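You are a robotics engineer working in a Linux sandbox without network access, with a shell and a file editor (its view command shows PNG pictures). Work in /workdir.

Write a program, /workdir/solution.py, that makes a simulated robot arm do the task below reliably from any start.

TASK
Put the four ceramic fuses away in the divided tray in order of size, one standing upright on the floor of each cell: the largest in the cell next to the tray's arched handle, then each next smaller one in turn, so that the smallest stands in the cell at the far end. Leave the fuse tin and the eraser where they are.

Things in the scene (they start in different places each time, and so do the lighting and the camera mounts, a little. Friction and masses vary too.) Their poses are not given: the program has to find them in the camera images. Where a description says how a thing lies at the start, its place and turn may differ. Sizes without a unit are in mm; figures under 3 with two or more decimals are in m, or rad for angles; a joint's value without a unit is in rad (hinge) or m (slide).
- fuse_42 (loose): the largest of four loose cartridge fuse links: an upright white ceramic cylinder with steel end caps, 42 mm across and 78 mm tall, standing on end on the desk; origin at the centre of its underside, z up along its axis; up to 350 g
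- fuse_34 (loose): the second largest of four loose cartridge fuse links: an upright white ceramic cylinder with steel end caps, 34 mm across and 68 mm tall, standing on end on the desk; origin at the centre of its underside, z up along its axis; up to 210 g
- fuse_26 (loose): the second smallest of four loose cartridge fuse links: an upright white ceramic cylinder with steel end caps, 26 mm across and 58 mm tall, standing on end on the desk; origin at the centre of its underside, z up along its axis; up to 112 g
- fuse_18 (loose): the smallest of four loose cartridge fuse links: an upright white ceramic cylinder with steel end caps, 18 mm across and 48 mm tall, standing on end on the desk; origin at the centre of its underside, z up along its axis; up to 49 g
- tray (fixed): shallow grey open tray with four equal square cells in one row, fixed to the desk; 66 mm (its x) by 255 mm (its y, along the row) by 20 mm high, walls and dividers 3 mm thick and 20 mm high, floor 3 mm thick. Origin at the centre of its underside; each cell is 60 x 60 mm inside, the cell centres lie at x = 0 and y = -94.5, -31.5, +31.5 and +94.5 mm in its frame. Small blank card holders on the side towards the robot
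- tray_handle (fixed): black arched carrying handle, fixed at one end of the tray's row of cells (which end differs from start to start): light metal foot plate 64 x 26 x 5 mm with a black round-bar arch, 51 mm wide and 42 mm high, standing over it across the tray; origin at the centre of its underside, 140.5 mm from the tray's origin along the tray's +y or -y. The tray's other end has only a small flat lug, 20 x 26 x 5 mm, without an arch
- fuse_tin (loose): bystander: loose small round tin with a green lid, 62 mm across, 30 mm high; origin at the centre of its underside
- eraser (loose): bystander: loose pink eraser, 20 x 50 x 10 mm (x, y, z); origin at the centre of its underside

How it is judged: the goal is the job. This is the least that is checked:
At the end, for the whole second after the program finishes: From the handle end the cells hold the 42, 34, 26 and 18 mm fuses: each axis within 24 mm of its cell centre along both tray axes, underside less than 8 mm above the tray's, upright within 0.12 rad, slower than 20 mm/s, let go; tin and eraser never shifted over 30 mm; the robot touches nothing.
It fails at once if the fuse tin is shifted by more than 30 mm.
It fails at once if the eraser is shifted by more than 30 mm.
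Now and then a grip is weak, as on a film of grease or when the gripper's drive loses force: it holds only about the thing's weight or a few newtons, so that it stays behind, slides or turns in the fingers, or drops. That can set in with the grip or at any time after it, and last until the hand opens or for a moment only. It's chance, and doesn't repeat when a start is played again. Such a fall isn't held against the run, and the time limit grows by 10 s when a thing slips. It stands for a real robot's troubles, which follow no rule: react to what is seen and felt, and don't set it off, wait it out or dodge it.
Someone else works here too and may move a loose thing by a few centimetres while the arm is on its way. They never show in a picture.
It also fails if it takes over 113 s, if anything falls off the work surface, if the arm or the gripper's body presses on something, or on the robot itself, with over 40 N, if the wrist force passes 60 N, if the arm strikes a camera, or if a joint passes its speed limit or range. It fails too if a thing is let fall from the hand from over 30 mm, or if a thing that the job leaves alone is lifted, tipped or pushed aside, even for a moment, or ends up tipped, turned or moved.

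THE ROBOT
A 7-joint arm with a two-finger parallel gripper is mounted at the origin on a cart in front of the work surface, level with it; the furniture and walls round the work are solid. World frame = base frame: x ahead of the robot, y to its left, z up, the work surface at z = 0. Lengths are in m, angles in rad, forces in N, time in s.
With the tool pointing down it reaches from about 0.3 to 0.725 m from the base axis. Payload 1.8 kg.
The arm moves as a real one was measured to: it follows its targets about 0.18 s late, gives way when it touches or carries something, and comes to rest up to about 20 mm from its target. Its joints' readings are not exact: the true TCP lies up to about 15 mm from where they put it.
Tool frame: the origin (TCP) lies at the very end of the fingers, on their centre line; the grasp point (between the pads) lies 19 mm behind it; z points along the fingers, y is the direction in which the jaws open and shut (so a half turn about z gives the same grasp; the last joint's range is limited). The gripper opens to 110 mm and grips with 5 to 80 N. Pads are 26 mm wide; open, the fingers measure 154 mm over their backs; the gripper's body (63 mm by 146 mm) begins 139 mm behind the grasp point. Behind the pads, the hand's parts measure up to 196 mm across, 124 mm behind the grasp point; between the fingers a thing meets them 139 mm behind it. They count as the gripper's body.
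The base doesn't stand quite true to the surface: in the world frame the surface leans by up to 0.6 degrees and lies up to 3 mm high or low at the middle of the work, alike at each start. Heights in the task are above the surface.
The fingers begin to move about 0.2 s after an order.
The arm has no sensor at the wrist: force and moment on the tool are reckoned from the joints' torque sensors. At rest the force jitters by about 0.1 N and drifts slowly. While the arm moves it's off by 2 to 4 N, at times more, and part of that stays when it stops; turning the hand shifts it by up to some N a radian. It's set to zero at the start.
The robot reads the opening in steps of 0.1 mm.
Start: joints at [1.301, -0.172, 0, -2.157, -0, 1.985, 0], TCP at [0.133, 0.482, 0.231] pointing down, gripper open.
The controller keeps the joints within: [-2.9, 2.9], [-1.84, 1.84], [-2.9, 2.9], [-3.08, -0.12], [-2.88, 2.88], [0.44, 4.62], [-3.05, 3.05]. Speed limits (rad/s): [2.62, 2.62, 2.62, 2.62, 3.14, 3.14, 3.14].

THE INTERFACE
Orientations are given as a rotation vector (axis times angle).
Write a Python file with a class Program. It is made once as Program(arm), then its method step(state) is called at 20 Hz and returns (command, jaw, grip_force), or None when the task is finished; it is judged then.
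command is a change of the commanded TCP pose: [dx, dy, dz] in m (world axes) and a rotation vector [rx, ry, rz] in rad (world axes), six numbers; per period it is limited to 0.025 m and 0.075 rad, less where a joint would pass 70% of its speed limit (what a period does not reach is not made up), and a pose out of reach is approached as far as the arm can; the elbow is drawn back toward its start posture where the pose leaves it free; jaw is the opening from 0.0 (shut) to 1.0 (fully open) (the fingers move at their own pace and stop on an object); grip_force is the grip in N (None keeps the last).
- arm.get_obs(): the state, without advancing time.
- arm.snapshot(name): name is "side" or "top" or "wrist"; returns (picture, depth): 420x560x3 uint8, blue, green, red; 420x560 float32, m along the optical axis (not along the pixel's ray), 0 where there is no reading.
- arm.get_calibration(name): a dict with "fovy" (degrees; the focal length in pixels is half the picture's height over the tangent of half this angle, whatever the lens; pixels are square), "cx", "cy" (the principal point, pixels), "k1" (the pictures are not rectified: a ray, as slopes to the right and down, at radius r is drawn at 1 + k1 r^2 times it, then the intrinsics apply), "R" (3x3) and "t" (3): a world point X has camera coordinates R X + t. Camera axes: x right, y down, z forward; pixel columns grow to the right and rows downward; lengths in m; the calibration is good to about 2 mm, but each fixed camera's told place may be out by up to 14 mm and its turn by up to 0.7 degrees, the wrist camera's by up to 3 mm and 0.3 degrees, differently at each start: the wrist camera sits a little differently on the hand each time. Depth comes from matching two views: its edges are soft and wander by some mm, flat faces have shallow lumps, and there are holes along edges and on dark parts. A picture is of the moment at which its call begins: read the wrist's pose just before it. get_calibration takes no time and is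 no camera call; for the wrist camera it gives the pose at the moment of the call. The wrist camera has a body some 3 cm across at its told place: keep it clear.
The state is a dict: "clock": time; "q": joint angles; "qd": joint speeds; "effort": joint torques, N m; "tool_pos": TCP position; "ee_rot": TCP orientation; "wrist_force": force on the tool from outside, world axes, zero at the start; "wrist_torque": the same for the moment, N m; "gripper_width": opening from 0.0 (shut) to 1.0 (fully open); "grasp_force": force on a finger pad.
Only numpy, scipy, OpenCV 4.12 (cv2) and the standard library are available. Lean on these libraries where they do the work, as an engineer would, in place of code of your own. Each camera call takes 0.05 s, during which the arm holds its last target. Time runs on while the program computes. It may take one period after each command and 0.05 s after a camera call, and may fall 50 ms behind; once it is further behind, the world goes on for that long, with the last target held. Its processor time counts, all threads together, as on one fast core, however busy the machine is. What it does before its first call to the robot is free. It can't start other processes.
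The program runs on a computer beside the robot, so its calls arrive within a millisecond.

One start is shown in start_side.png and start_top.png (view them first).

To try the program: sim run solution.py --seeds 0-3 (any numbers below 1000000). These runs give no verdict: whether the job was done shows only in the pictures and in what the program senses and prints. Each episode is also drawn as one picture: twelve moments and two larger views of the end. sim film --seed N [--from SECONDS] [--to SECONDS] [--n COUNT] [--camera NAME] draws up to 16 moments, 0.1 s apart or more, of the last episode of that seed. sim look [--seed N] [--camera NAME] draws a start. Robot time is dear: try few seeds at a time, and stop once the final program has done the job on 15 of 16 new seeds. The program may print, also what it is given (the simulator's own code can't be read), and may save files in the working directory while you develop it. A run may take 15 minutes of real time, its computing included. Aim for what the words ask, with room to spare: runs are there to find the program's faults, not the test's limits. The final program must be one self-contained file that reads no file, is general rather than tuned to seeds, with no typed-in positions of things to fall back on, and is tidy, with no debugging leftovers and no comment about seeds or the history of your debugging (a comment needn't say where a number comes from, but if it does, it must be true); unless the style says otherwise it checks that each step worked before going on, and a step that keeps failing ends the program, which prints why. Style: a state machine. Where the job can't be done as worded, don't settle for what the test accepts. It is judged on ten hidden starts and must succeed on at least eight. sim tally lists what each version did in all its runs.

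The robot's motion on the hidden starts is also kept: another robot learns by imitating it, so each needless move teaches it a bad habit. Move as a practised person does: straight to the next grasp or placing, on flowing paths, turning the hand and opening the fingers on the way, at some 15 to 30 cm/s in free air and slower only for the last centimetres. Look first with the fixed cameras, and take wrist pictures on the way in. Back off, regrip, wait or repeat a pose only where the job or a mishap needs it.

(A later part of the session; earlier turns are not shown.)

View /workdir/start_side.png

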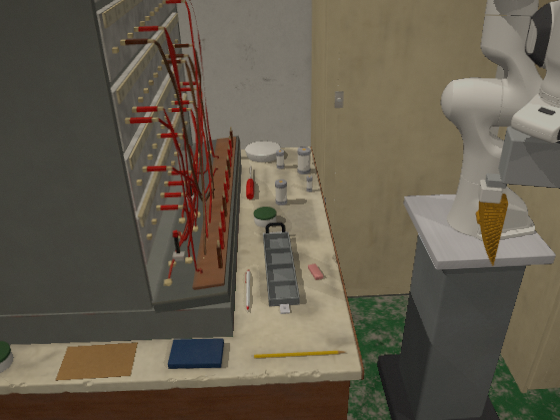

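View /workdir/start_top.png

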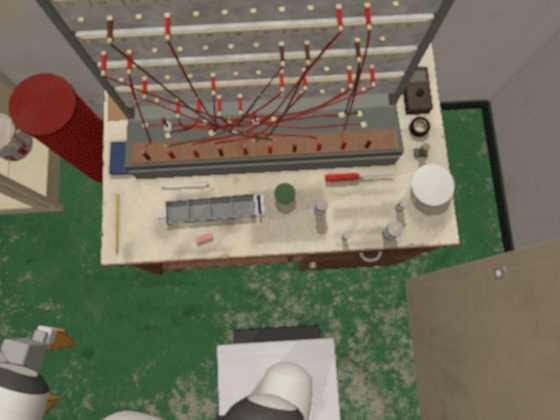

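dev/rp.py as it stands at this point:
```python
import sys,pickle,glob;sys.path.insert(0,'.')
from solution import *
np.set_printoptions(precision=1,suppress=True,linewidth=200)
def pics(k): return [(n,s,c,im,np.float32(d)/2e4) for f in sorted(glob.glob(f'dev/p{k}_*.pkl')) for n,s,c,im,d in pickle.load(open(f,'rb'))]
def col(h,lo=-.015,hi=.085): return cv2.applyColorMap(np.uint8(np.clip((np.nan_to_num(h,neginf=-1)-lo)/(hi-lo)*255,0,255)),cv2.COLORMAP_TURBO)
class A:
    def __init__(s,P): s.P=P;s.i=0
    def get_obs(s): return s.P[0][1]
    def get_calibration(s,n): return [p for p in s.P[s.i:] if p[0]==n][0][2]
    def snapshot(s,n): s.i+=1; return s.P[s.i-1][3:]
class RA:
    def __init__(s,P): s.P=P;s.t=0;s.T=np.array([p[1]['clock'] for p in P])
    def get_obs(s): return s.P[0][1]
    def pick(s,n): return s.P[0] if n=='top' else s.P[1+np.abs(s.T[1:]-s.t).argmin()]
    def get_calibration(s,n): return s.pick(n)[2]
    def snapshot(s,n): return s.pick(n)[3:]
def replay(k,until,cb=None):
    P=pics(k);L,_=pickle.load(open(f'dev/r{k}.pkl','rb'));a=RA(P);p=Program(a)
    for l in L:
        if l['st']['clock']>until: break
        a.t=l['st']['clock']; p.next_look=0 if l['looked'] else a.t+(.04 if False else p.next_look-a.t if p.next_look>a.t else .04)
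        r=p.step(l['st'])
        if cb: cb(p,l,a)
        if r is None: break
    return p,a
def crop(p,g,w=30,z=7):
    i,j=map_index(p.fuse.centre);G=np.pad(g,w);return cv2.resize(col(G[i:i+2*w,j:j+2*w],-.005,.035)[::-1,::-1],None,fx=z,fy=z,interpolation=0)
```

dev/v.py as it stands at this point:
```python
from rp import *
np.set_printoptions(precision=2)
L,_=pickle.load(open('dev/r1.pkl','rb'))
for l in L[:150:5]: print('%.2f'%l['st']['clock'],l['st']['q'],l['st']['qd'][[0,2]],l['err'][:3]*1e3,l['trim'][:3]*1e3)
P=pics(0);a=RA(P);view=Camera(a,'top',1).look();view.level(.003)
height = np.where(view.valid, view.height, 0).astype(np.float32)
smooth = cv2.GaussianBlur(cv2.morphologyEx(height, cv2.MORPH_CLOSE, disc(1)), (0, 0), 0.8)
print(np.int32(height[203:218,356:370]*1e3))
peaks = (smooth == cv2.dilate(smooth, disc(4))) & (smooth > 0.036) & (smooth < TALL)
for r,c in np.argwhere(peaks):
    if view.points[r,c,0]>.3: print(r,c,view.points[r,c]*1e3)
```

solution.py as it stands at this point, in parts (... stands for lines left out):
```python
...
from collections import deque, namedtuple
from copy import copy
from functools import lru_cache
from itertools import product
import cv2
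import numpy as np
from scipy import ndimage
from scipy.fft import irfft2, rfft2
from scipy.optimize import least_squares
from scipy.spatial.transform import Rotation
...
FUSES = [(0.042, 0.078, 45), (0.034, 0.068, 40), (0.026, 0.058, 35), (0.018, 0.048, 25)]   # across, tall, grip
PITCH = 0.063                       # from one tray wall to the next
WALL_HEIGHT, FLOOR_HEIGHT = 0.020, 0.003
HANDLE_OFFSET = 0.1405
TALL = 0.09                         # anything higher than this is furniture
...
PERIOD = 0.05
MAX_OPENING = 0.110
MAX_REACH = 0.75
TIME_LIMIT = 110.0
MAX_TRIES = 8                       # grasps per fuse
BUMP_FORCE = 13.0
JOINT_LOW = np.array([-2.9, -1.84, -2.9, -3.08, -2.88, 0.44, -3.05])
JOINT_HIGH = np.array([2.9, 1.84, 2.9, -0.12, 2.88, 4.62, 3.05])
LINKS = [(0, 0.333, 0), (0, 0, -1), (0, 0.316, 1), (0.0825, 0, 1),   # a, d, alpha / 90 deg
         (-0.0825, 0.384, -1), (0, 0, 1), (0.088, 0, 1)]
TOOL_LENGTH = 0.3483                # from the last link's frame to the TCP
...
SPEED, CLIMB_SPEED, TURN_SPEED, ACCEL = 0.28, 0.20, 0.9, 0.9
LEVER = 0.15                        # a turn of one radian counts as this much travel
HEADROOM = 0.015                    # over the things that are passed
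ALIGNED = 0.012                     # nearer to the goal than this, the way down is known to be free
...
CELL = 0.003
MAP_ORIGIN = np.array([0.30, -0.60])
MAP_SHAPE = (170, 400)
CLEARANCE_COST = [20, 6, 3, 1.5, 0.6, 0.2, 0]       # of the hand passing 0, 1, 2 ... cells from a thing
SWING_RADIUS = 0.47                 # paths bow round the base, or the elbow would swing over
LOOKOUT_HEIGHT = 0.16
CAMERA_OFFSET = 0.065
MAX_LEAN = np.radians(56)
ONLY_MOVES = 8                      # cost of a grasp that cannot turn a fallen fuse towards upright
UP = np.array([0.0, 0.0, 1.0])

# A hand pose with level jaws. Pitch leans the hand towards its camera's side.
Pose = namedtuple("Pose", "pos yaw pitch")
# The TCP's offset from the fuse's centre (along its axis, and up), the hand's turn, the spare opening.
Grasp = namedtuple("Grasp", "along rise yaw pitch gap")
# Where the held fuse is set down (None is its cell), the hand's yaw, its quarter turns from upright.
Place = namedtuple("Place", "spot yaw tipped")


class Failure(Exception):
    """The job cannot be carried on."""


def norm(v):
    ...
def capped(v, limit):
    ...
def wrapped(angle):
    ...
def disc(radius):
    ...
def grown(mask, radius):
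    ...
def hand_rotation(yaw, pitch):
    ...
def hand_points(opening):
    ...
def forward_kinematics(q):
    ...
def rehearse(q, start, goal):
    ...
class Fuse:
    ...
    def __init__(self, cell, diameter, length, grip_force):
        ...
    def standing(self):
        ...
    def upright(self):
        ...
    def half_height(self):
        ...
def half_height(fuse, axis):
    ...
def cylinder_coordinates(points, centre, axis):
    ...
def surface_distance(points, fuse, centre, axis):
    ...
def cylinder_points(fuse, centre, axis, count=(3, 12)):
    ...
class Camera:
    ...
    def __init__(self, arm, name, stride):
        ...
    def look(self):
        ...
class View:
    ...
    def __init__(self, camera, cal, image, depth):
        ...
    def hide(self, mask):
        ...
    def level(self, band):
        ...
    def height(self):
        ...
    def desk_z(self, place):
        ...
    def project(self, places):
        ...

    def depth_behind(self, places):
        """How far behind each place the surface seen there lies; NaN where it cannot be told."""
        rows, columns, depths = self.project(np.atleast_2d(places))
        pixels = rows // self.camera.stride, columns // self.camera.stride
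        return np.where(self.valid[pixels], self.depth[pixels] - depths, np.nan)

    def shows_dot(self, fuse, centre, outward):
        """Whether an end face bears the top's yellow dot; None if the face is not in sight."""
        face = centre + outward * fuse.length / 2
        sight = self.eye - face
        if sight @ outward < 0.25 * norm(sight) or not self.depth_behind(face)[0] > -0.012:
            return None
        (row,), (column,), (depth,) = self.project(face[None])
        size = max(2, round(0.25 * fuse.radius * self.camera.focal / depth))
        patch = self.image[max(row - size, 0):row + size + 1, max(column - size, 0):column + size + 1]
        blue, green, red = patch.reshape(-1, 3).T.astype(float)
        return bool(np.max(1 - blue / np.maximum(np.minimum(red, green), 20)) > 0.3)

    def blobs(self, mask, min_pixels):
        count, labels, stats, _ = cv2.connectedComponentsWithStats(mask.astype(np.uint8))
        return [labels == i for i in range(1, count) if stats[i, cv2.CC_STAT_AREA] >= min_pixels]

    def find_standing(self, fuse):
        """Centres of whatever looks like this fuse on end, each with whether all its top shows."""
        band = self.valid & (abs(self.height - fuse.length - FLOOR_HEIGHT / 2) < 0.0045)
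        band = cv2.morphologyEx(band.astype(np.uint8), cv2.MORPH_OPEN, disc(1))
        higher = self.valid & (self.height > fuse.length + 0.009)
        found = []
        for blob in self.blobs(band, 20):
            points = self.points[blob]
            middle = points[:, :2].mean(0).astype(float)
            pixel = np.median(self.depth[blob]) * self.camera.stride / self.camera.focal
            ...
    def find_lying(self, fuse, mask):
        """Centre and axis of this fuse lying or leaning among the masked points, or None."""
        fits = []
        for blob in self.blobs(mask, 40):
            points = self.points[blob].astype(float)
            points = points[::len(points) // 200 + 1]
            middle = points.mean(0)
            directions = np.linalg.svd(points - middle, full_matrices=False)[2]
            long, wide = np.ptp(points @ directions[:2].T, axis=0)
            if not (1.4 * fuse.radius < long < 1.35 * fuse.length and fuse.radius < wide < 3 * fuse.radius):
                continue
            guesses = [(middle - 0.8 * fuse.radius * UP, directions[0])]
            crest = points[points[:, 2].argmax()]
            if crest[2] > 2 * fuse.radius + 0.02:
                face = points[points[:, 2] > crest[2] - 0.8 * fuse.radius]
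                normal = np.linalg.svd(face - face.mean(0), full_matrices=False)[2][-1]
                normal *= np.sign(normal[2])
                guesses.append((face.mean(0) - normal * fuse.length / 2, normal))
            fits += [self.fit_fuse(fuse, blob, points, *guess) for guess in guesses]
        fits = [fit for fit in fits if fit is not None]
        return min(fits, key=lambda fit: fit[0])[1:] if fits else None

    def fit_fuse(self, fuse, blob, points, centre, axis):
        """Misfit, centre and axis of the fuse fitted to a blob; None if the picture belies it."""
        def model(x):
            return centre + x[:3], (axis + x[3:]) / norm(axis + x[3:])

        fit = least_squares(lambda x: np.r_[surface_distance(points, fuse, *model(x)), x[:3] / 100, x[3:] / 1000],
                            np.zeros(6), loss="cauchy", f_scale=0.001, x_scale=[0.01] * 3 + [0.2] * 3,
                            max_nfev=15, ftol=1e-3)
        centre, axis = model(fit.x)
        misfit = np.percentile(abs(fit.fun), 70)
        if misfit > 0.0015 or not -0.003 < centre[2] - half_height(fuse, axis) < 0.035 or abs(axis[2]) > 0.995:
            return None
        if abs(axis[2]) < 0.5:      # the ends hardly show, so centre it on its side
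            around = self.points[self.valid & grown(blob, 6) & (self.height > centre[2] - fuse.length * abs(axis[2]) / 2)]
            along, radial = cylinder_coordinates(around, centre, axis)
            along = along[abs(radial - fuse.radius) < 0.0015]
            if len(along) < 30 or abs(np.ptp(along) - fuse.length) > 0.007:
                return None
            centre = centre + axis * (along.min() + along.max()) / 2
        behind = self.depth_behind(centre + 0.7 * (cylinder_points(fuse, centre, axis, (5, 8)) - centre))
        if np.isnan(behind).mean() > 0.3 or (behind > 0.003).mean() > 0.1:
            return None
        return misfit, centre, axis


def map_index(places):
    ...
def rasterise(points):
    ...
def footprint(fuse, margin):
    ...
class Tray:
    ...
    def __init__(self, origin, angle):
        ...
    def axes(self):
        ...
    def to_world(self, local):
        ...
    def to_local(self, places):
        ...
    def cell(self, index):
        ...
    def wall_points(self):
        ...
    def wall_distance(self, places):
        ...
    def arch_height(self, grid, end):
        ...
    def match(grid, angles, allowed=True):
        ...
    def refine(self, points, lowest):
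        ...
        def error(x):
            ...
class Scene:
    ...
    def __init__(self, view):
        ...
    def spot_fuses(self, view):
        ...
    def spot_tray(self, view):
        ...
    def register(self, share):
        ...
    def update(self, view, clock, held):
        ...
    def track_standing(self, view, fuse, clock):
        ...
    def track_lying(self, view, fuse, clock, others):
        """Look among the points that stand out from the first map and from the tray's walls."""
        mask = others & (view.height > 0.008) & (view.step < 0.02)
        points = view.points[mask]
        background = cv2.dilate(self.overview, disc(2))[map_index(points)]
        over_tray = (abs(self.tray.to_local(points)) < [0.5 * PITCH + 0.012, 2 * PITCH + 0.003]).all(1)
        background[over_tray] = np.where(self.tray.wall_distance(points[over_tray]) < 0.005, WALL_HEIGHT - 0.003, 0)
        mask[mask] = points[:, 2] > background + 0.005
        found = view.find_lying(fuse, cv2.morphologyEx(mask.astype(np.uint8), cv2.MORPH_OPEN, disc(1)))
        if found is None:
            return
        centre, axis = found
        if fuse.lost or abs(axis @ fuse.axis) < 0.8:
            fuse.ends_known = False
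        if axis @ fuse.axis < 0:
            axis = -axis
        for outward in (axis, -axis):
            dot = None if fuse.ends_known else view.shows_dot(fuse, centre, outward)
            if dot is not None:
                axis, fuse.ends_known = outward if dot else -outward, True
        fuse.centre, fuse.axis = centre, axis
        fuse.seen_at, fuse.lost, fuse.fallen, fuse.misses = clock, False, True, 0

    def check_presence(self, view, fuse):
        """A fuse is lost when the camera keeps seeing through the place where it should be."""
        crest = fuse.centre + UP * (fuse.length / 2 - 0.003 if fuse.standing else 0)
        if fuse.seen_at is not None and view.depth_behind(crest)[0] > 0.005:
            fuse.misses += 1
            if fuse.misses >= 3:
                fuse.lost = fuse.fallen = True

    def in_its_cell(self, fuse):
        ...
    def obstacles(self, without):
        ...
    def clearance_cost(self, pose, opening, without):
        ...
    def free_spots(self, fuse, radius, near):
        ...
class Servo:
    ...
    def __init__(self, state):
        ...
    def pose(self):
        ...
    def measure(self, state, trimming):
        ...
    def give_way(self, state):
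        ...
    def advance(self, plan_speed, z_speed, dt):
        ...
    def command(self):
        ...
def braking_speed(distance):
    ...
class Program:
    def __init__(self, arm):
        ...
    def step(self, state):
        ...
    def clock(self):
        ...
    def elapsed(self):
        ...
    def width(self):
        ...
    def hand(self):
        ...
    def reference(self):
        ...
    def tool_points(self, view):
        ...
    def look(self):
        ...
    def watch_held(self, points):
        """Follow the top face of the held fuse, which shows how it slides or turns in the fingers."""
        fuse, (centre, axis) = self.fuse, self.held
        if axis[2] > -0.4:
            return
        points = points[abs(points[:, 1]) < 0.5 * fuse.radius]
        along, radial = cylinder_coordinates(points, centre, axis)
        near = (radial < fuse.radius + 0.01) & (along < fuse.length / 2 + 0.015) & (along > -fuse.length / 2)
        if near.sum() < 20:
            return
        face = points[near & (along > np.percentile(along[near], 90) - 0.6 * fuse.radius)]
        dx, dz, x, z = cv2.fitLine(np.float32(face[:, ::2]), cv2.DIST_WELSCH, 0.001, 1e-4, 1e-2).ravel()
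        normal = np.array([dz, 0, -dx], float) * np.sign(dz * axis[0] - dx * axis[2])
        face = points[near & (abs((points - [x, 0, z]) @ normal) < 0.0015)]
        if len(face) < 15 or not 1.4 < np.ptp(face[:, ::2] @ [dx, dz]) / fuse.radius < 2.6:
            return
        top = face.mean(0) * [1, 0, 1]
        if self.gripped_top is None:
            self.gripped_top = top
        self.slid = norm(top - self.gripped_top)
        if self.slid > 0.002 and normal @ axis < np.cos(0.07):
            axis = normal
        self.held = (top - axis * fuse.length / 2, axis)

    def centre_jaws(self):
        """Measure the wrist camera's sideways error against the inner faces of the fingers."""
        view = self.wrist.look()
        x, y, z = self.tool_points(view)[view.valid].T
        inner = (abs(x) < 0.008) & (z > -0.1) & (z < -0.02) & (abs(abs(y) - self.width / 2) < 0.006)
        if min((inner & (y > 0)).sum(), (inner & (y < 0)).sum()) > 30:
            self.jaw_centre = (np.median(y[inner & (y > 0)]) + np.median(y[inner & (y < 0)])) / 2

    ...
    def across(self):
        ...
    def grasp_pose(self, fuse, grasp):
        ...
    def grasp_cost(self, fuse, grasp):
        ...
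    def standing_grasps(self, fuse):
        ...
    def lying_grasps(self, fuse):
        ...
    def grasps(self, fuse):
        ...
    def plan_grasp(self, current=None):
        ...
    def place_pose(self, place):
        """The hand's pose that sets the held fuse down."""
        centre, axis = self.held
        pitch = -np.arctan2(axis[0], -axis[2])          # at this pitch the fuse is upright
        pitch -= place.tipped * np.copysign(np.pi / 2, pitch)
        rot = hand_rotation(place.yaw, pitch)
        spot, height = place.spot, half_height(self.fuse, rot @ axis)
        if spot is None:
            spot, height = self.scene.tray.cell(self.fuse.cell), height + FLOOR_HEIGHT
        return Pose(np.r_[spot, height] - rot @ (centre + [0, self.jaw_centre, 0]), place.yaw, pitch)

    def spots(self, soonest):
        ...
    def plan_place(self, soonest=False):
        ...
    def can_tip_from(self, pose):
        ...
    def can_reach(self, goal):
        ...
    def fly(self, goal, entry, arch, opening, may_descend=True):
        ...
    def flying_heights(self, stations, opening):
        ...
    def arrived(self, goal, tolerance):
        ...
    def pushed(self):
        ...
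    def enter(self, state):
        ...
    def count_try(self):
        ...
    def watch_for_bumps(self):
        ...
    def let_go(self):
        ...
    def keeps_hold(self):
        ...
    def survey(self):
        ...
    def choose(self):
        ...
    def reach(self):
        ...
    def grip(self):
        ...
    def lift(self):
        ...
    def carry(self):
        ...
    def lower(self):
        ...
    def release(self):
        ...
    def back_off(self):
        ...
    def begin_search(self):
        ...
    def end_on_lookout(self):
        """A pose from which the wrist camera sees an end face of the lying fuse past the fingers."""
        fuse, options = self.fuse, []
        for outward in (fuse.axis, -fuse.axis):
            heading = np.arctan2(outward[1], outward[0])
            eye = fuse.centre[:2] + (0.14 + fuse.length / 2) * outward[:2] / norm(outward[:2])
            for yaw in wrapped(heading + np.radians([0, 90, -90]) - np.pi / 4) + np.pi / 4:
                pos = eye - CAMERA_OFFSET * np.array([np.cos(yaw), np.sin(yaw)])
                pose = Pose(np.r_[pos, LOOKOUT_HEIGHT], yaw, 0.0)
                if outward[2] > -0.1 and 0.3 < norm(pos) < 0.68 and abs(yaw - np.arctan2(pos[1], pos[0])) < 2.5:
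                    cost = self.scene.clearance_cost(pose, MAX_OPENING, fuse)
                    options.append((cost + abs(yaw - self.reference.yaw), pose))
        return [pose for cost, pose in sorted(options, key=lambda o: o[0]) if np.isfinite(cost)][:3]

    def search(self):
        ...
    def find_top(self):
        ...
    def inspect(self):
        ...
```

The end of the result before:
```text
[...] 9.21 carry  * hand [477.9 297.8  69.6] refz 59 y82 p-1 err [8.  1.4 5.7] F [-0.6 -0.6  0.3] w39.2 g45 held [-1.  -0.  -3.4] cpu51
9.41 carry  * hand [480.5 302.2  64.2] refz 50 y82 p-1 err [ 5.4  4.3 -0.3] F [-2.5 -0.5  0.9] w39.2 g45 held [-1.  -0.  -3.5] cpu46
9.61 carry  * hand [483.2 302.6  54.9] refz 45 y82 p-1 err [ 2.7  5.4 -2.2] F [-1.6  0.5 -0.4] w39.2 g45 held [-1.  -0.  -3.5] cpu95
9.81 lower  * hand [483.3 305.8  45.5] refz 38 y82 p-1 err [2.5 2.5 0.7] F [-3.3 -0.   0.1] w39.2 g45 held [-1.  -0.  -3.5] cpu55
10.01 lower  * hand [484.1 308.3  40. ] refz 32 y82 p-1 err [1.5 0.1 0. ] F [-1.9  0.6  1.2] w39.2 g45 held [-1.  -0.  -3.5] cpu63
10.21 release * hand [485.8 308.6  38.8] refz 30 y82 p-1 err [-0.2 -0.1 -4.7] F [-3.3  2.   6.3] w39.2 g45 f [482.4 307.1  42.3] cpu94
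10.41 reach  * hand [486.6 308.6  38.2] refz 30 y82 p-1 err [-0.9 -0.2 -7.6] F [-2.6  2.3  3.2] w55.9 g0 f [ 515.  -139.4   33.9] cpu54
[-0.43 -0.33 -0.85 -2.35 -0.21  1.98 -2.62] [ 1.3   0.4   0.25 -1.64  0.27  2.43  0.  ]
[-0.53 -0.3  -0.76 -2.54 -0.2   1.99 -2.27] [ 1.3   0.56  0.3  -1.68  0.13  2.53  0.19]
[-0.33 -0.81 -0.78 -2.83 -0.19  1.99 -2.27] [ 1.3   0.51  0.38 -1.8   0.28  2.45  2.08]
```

```bash
cd /workdir; mkdir -p dev/keep; cp dev/r0.pkl dev/keep/; cat > dev/v.py <<'E'
from rp import *
import solution as S
T=[];cur={}
of=View.find_lying;ofit=View.fit_fuse
def fl(s,fuse,mask):
    r=of(s,fuse,mask)
    if cur['on']:
        print('%.1f'%cur['t'],fuse.name,'blobs',[b.sum() for b in s.blobs(mask,40)],None if r is None else (r[0]*1e3,r[1]*100,[(s.shows_dot(fuse,r[0],o),s.depth_behind(r[0]+o*fuse.length/2)*1e3, round((s.eye-r[0])@o/norm(s.eye-r[0]),2)) for o in (r[1],-r[1])]))
        if any(abs(cur['t']-x)<.1 for x in TS):
            c=col(s.height,-.005,.045);c[mask>0]//=2;T.append(np.hstack([s.image,cv2.resize(c,None,fx=2,fy=2,interpolation=0)]))
    return r
View.find_lying=fl
def cb(p,l,a): cur['t']=l['st']['clock']+.05;cur['on']=W[0]<cur['t']<W[1]
W=(31,33);TS=[31.6];replay(0,33,cb)
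W=(23,29);TS=[23.8,25.3,26.8];replay(2,29,cb)
cv2.imwrite('dev/a.png',np.vstack(T))
E
python3 dev/v.py
```

View /workdir/dev/a.png

```text
The grip on the 18 mm fuse is failing; setting it down.
The fingers slid off the 18 mm fuse; gripping again.
The grip on the 18 mm fuse is failing; setting it down.
Dropped the 18 mm fuse.
31.2 the 18 mm fuse blobs [np.int64(358)] None
31.4 the 18 mm fuse blobs [np.int64(291)] None
31.6 the 18 mm fuse blobs [np.int64(236)] None
31.8 the 18 mm fuse blobs [np.int64(249)] None
32.0 the 18 mm fuse blobs [np.int64(273)] None
32.2 the 18 mm fuse blobs [np.int64(261)] None
32.4 the 18 mm fuse blobs [np.int64(253)] None
32.6 the 18 mm fuse blobs [np.int64(223)] None
32.8 the 18 mm fuse blobs [np.int64(203)] None
33.0 the 18 mm fuse blobs [np.int64(199)] None
The grip on the 26 mm fuse is failing; setting it down.
Dropped the 26 mm fuse.
23.0 the 26 mm fuse blobs [] None
23.2 the 26 mm fuse blobs [] None
23.4 the 26 mm fuse blobs [np.int64(380)] (array([447.1, 118.6,  22.3]), array([-52.8, -80. ,  28.4]), [(None, array([-13.9]), np.float64(-0.03)), (None, array([4.3]), np.float64(0.03))])
23.6 the 26 mm fuse blobs [np.int64(428)] (array([447. , 118.8,  22.3]), array([-54.2, -78.9,  28.8]), [(None, array([-13.6]), np.float64(-0.02)), (None, array([7.8]), np.float64(0.02))])
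23.8 the 26 mm fuse blobs [np.int64(405)] None
24.0 the 26 mm fuse blobs [np.int64(341)] None
24.2 the 26 mm fuse blobs [np.int64(347)] (array([446.9, 118.9,  22.4]), array([-52.5, -79.9,  29.3]), [(None, array([-13.4]), np.float64(0.12)), (None, array([-13.5]), np.float64(-0.12))])
24.4 the 26 mm fuse blobs [np.int64(376)] (array([446.7, 119.1,  22.7]), array([-52.2, -80.4,  28.5]), [(None, array([-12.2]), np.float64(0.16)), (None, array([-13.9]), np.float64(-0.16))])
24.6 the 26 mm fuse blobs [np.int64(389)] (array([446.7, 119.2,  22.8]), array([-52.9, -79.9,  28.5]), [(None, array([-2.1]), np.float64(0.22)), (None, array([-13.9]), np.float64(-0.22))])
24.8 the 26 mm fuse blobs [np.int64(389)] (array([447.5, 119.9,  22.5]), array([-53.9, -78.9,  29.3]), [(None, array([-7.2]), np.float64(0.29)), (None, array([-13.9]), np.float64(-0.29))])
25.0 the 26 mm fuse blobs [np.int64(402)] None
25.2 the 26 mm fuse blobs [np.int64(418)] None
25.4 the 26 mm fuse blobs [np.int64(458), np.int64(55)] None
25.6 the 26 mm fuse blobs [np.int64(458)] None
25.8 the 26 mm fuse blobs [np.int64(451)] None
26.0 the 26 mm fuse blobs [np.int64(457), np.int64(134)] None
26.2 the 26 mm fuse blobs [np.int64(446), np.int64(172)] None
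26.4 the 26 mm fuse blobs [np.int64(436), np.int64(187)] None
26.6 the 26 mm fuse blobs [np.int64(425), np.int64(133)] None
26.8 the 26 mm fuse blobs [np.int64(384)] None
27.0 the 26 mm fuse blobs [np.int64(179)] None
27.2 the 26 mm fuse blobs [np.int64(72)] None
27.4 the 26 mm fuse blobs [] None
27.6 the 26 mm fuse blobs [np.int64(303)] None
27.8 the 26 mm fuse blobs [np.int64(309)] None
28.0 the 26 mm fuse blobs [np.int64(310)] None
28.2 the 26 mm fuse blobs [np.int64(59), np.int64(325)] None
28.4 the 26 mm fuse blobs [np.int64(56), np.int64(319)] None
```

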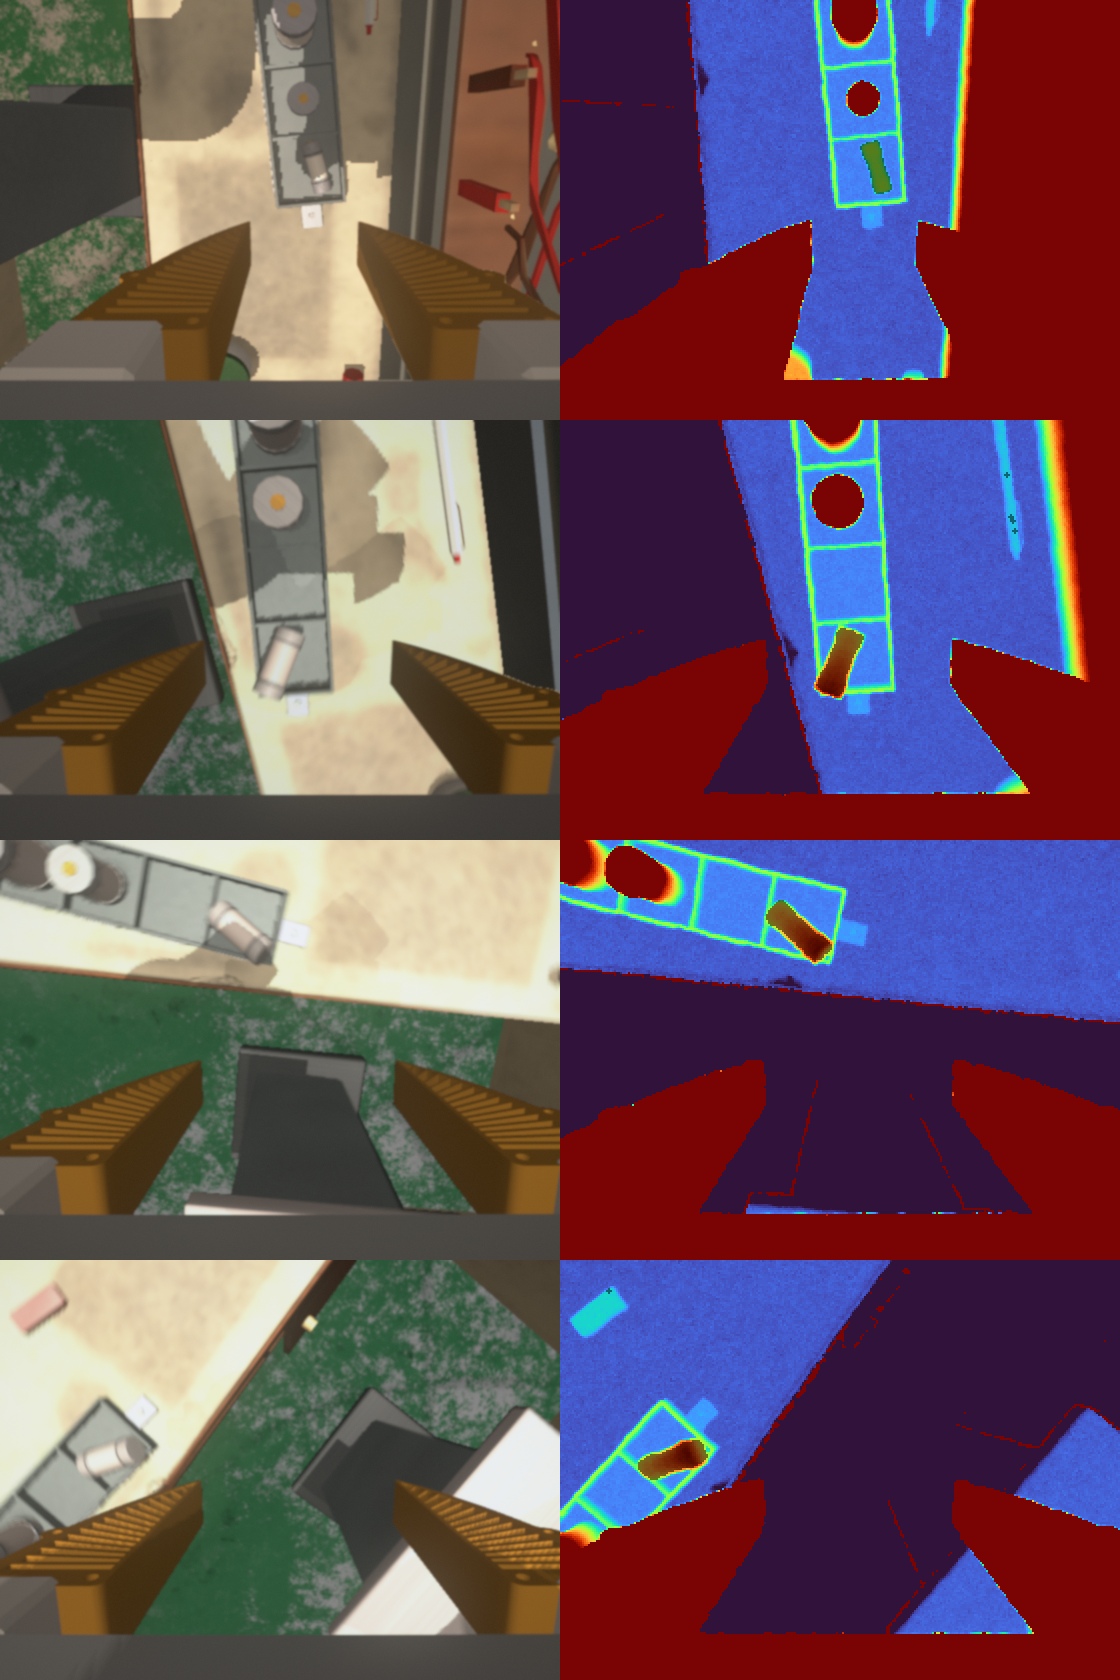

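```bash
cd /workdir; python3 - <<'E'
exec(open('dev/ed.py').read())
between("        if abs(axis[2]) < 0.5:      # the ends","        behind = self.depth_behind(centre",'''        if abs(axis[2]) < 0.5:      # the ends hardly show, so centre it on its side
            along = (points[abs(fit.fun[:len(points)]) < 0.002] - centre) @ axis
            if not -0.012 < np.ptp(along) - fuse.length:
                return None
            centre = centre + axis * (along.min() + along.max()) / 2
''')
rep("def fit_fuse(self, fuse, blob, points,","def fit_fuse(self, fuse, points,")
rep("self.fit_fuse(fuse, blob, points,","self.fit_fuse(fuse, points,")
between("    def shows_dot(","    def blobs(",'''    def shows_dot(self, fuse, centre, outward):
        """Whether an end face bears the top's yellow dot; None if that cannot be told from here."""
        face = centre + outward * fuse.length / 2
        facing = (self.eye - face) @ outward / norm(self.eye - face)
        if facing < 0.2 or not self.depth_behind(face)[0] > -0.8 * fuse.radius:
            return None
        middle = self.valid & (np.linalg.norm(self.points - face.astype(np.float32), axis=-1) < 0.6 * fuse.radius)
        if middle.sum() < 3:
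            return None
        body = self.valid & (surface_distance(self.points, fuse, centre, outward) < 0.001)
        if self.blueness(middle).min() < 0.72 * np.median(self.blueness(body | middle)):
            return True
        return False if facing > 0.33 else None

    def blueness(self, mask):
        """Blue against red and green at the picture's pixels under a mask."""
        stride = self.camera.stride
        blue, green, red = self.image[mask.repeat(stride, 0).repeat(stride, 1)].T.astype(float)
        return (blue + 5) / (np.minimum(red, green) + 5)

''')
between("        if found is None:\n            return\n        centre, axis = found","    def check_presence",'''        if found is not None:
            centre, axis = found
            if fuse.lost or abs(axis @ fuse.axis) < 0.8:
                fuse.ends_known = False
            fuse.centre, fuse.axis = centre, axis if axis @ fuse.axis >= 0 else -axis
            fuse.seen_at, fuse.lost, fuse.fallen, fuse.misses = clock, False, True, 0
        for outward in (fuse.axis, -fuse.axis):
            dot = None if fuse.lost or fuse.ends_known else view.shows_dot(fuse, fuse.centre, outward)
            if dot is not None:
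                fuse.axis, fuse.ends_known = outward if dot else -outward, True

''')
rep("(0.14 + fuse.length / 2)","(0.15 + fuse.length / 2)")
rep("pose = Pose(np.r_[pos, LOOKOUT_HEIGHT], yaw, 0.0)","pose = Pose(np.r_[pos, 0.12], yaw, 0.0)")
rep("if outward[2] > -0.1 and 0.3 < norm(pos)","if outward[2] > -0.05 and 0.33 < norm(pos)")
between("        fuse, (centre, axis) = self.fuse, self.held\n        if axis[2] > -0.4","    def centre_jaws",'''        fuse, (centre, axis) = self.fuse, self.held
        if axis[2] > -0.4:
            return
        points = points[abs(points[:, 1]) < 0.5 * fuse.radius]
        along, radial = cylinder_coordinates(points, centre, axis)
        near = (radial < fuse.radius + 0.01) & (along < fuse.length / 2 + 0.015) & (along > -fuse.length / 2)
        if near.sum() < 20:
            return
        face = points[near & (along > np.percentile(along[near], 90) - 0.4 * fuse.radius)]
        dx, dz, x, z = cv2.fitLine(np.float32(face[:, ::2]), cv2.DIST_WELSCH, 0.001, 1e-4, 1e-2).ravel()
        normal = np.array([dz, 0, -dx], float) * np.sign(dz * axis[0] - dx * axis[2])
        face = points[near & (abs((points - [x, 0, z]) @ normal) < 0.0015)]
        if len(face) < 15 or normal @ axis < 0.9 or not 1.4 < np.ptp(face[:, ::2] @ [dx, dz]) / fuse.radius < 2.6:
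            return
        top = face.mean(0) * [1, 0, 1]
        if self.gripped_top is None:
            self.gripped_top = top
        self.slid = norm(top - self.gripped_top)
        if self.slid > 0.003 and normal @ axis < np.cos(0.1) and normal[2] < -0.85:
            axis = normal
        self.held = (top - axis * fuse.length / 2, axis)

''')
rep('''Place = namedtuple("Place", "spot yaw tipped")''','''Place = namedtuple("Place", "spot yaw tipped")''')
rep("""        pitch -= place.tipped * np.copysign(np.pi / 2, pitch)
""","""        pitch = np.clip(pitch - place.tipped * np.copysign(np.pi / 2, pitch), -MAX_LEAN - 0.05, MAX_LEAN + 0.05)
""")
save()
E
cat > dev/v2.py <<'E'
from rp import *
osd=View.shows_dot;R=[]
def cb(p,l,a):
    if l['looked'] and int(l['st']['clock']*20)%3==0:
        v=p.wrist.look()
        if v.level(.0015):
          for f in p.scene.fuses:
            if f.seen_at==l['st']['clock'] and f.upright:
                face=f.centre+UP*f.length/2
                m=v.valid&(np.linalg.norm(v.points-face,axis=-1)<.6*f.radius);b=v.valid&(surface_distance(v.points,f,f.centre,UP)<.001)
                if m.sum()>3:R.append((f.cell,v.blueness(m).min()/np.median(v.blueness(b|m))))
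for k in range(3):
    R=[];replay(k,20,cb);R=np.array(R);print([np.percentile(R[R[:,0]==c,1],[0,50,100])*100 for c in range(4)])
E
python3 dev/v2.py; sed -i 's/^W=(23,29).*/W=(23,27);TS=[23.8,25.3,26.8];p,a=replay(2,27,cb);print(p.fuse.axis,p.fuse.ends_known)/' dev/v.py; python3 dev/v.py
```

```text
[array([54.2, 55.9, 59.4]), array([53.7, 56.3, 60. ]), array([54. , 56.4, 64.6]), array([57.5, 59.2, 65.1])]
The grip on the 18 mm fuse is failing; setting it down.
The fingers slid off the 18 mm fuse; gripping again.
The grip on the 18 mm fuse is failing; setting it down.
Dropped the 18 mm fuse.
31.2 the 18 mm fuse blobs [np.int64(358)] (array([569.3,  44.4,  11.3]), array([ 30.2, -95.3,  -0.6]), [(None, array([-10.1]), np.float64(-0.19)), (None, array([-3.5]), np.float64(0.19))])
31.4 the 18 mm fuse blobs [np.int64(291)] (array([569.2,  44.6,  11.4]), array([ 29.3, -95.6,   0.7]), [(None, array([-8.8]), np.float64(-0.15)), (None, array([5.7]), np.float64(0.15))])
31.6 the 18 mm fuse blobs [np.int64(236)] (array([569.2,  44.2,  11.1]), array([ 31.4, -94.9,  -0.9]), [(None, array([-9.1]), np.float64(-0.14)), (None, array([-3.8]), np.float64(0.14))])
31.8 the 18 mm fuse blobs [np.int64(249)] (array([569. ,  44.3,  11.1]), array([ 29.2, -95.6,  -0.2]), [(None, array([-8.6]), np.float64(-0.07)), (None, array([-5.4]), np.float64(0.07))])
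32.0 the 18 mm fuse blobs [np.int64(273)] (array([569. ,  44.2,  11.2]), array([ 29.8, -95.4,  -0. ]), [(None, array([-4.8]), np.float64(-0.04)), (None, array([-4.4]), np.float64(0.04))])
32.2 the 18 mm fuse blobs [np.int64(261)] (array([568.8,  44. ,  11.3]), array([ 28.6, -95.8,  -0.3]), [(None, array([-6.5]), np.float64(-0.05)), (None, array([-1.]), np.float64(0.05))])
32.4 the 18 mm fuse blobs [np.int64(253)] (array([569.2,  43.9,  11.2]), array([ 29.4, -95.6,   0.5]), [(None, array([-6.5]), np.float64(-0.08)), (None, array([-6.6]), np.float64(0.08))])
32.6 the 18 mm fuse blobs [np.int64(223)] (array([570.3,  45. ,  11.2]), array([ 30.7, -95.2,  -0.1]), [(None, array([-10.]), np.float64(-0.22)), (None, array([-5.1]), np.float64(0.22))])
32.8 the 18 mm fuse blobs [np.int64(203)] (array([570.8,  46.2,  11.1]), array([ 27.1, -96.3,  -0.4]), [(None, array([-10.5]), np.float64(-0.37)), (None, array([-2.7]), np.float64(0.37))])
33.0 the 18 mm fuse blobs [np.int64(199)] (array([571.8,  47. ,  11.2]), array([ 27.9, -96. ,   0.7]), [(None, array([-10.2]), np.float64(-0.45)), (False, array([-2.1]), np.float64(0.45))])
Stopped: there is no room to grasp the 18 mm fuse.
The grip on the 26 mm fuse is failing; setting it down.
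Dropped the 26 mm fuse.
23.0 the 26 mm fuse blobs [] None
23.2 the 26 mm fuse blobs [] None
23.4 the 26 mm fuse blobs [np.int64(380)] (array([446.9, 118.4,  22.4]), array([-52.8, -80. ,  28.4]), [(None, array([-13.9]), np.float64(-0.03)), (None, array([4.3]), np.float64(0.03))])
23.6 the 26 mm fuse blobs [np.int64(428)] (array([446. , 117.4,  22.8]), array([-54.2, -78.9,  28.8]), [(None, array([-11.4]), np.float64(-0.02)), (None, array([-10.8]), np.float64(0.02))])
23.8 the 26 mm fuse blobs [np.int64(405)] (array([446.5, 117.6,  22.6]), array([-53.2, -79.7,  28.7]), [(None, array([-12.6]), np.float64(0.01)), (None, array([-4.1]), np.float64(-0.01))])
24.0 the 26 mm fuse blobs [np.int64(341)] (array([446.9, 117.9,  22.6]), array([-53. , -79.9,  28.2]), [(None, array([-9.6]), np.float64(0.06)), (None, array([-9.7]), np.float64(-0.06))])
24.2 the 26 mm fuse blobs [np.int64(347)] (array([446.4, 118.1,  22.7]), array([-52.5, -79.9,  29.3]), [(None, array([-10.3]), np.float64(0.12)), (None, array([-13.4]), np.float64(-0.12))])
24.4 the 26 mm fuse blobs [np.int64(376)] (array([446.8, 119.2,  22.6]), array([-52.2, -80.4,  28.5]), [(None, array([-12.2]), np.float64(0.16)), (None, array([-13.9]), np.float64(-0.16))])
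24.6 the 26 mm fuse blobs [np.int64(389)] (array([446.4, 118.9,  22.9]), array([-52.9, -79.9,  28.5]), [(None, array([-2.]), np.float64(0.22)), (None, array([-13.9]), np.float64(-0.22))])
24.8 the 26 mm fuse blobs [np.int64(389)] (array([447.4, 119.8,  22.5]), array([-53.9, -78.9,  29.3]), [(None, array([-7.2]), np.float64(0.29)), (None, array([-13.9]), np.float64(-0.29))])
25.0 the 26 mm fuse blobs [np.int64(402)] (array([446.8, 118.7,  22.9]), array([-54.3, -78.6,  29.5]), [(None, array([1.2]), np.float64(0.35)), (None, array([-14.5]), np.float64(-0.35))])
25.2 the 26 mm fuse blobs [np.int64(418)] (array([447.9, 119.6,  22.5]), array([-53.4, -79.4,  29. ]), [(False, array([-1.]), np.float64(0.42)), (None, array([-14.3]), np.float64(-0.42))])
25.4 the 26 mm fuse blobs [np.int64(458), np.int64(55)] (array([447.6, 118.7,  22.7]), array([-53.1, -79.8,  28.4]), [(False, array([-2.8]), np.float64(0.48)), (None, array([-14.5]), np.float64(-0.48))])
25.6 the 26 mm fuse blobs [np.int64(458)] (array([447.6, 119.1,  22.6]), array([-52.9, -79.6,  29.3]), [(False, array([-3.2]), np.float64(0.55)), (None, array([-14.4]), np.float64(-0.55))])
25.8 the 26 mm fuse blobs [np.int64(451)] (array([447.8, 118.4,  22.7]), array([-53.4, -79.4,  29. ]), [(False, array([-0.1]), np.float64(0.61)), (None, array([-15.8]), np.float64(-0.61))])
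26.0 the 26 mm fuse blobs [np.int64(457), np.int64(134)] (array([447.4, 117.7,  22.8]), array([-53.3, -79.6,  28.7]), [(False, array([0.7]), np.float64(0.64)), (None, array([-15.9]), np.float64(-0.64))])
26.2 the 26 mm fuse blobs [np.int64(446), np.int64(172)] (array([447.6, 117.8,  22.7]), array([-54.4, -78.7,  29.1]), [(False, array([-1.3]), np.float64(0.65)), (None, array([-16.1]), np.float64(-0.65))])
26.4 the 26 mm fuse blobs [np.int64(436), np.int64(187)] (array([447. , 116.7,  23.1]), array([-54.3, -78.7,  29.3]), [(False, array([2.]), np.float64(0.65)), (None, array([-15.5]), np.float64(-0.65))])
26.6 the 26 mm fuse blobs [np.int64(425), np.int64(133)] (array([447.1, 116.4,  23.4]), array([ 53.6,  79.4, -28.7]), [(None, array([-15.8]), np.float64(-0.66)), (False, array([2.9]), np.float64(0.66))])
26.8 the 26 mm fuse blobs [np.int64(384)] (array([447.6, 116. ,  23.2]), array([ 52.6,  80.1, -28.8]), [(None, array([-16.1]), np.float64(-0.67)), (False, array([0.9]), np.float64(0.67))])
[ 0.5  0.8 -0.3] True
Traceback (most recent call last):
  File "/workdir/dev/v2.py", line 13, in <module>
    R=[];replay(k,20,cb);R=np.array(R);print([np.percentile(R[R[:,0]==c,1],[0,50,100])*100 for c in range(4)])
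                                              ~~~~~~~~~~~~~^^^^^^^^^^^^^^^^^^^^^^^^^^^
IndexError: index -1 is out of bounds for axis 0 with size 0
```

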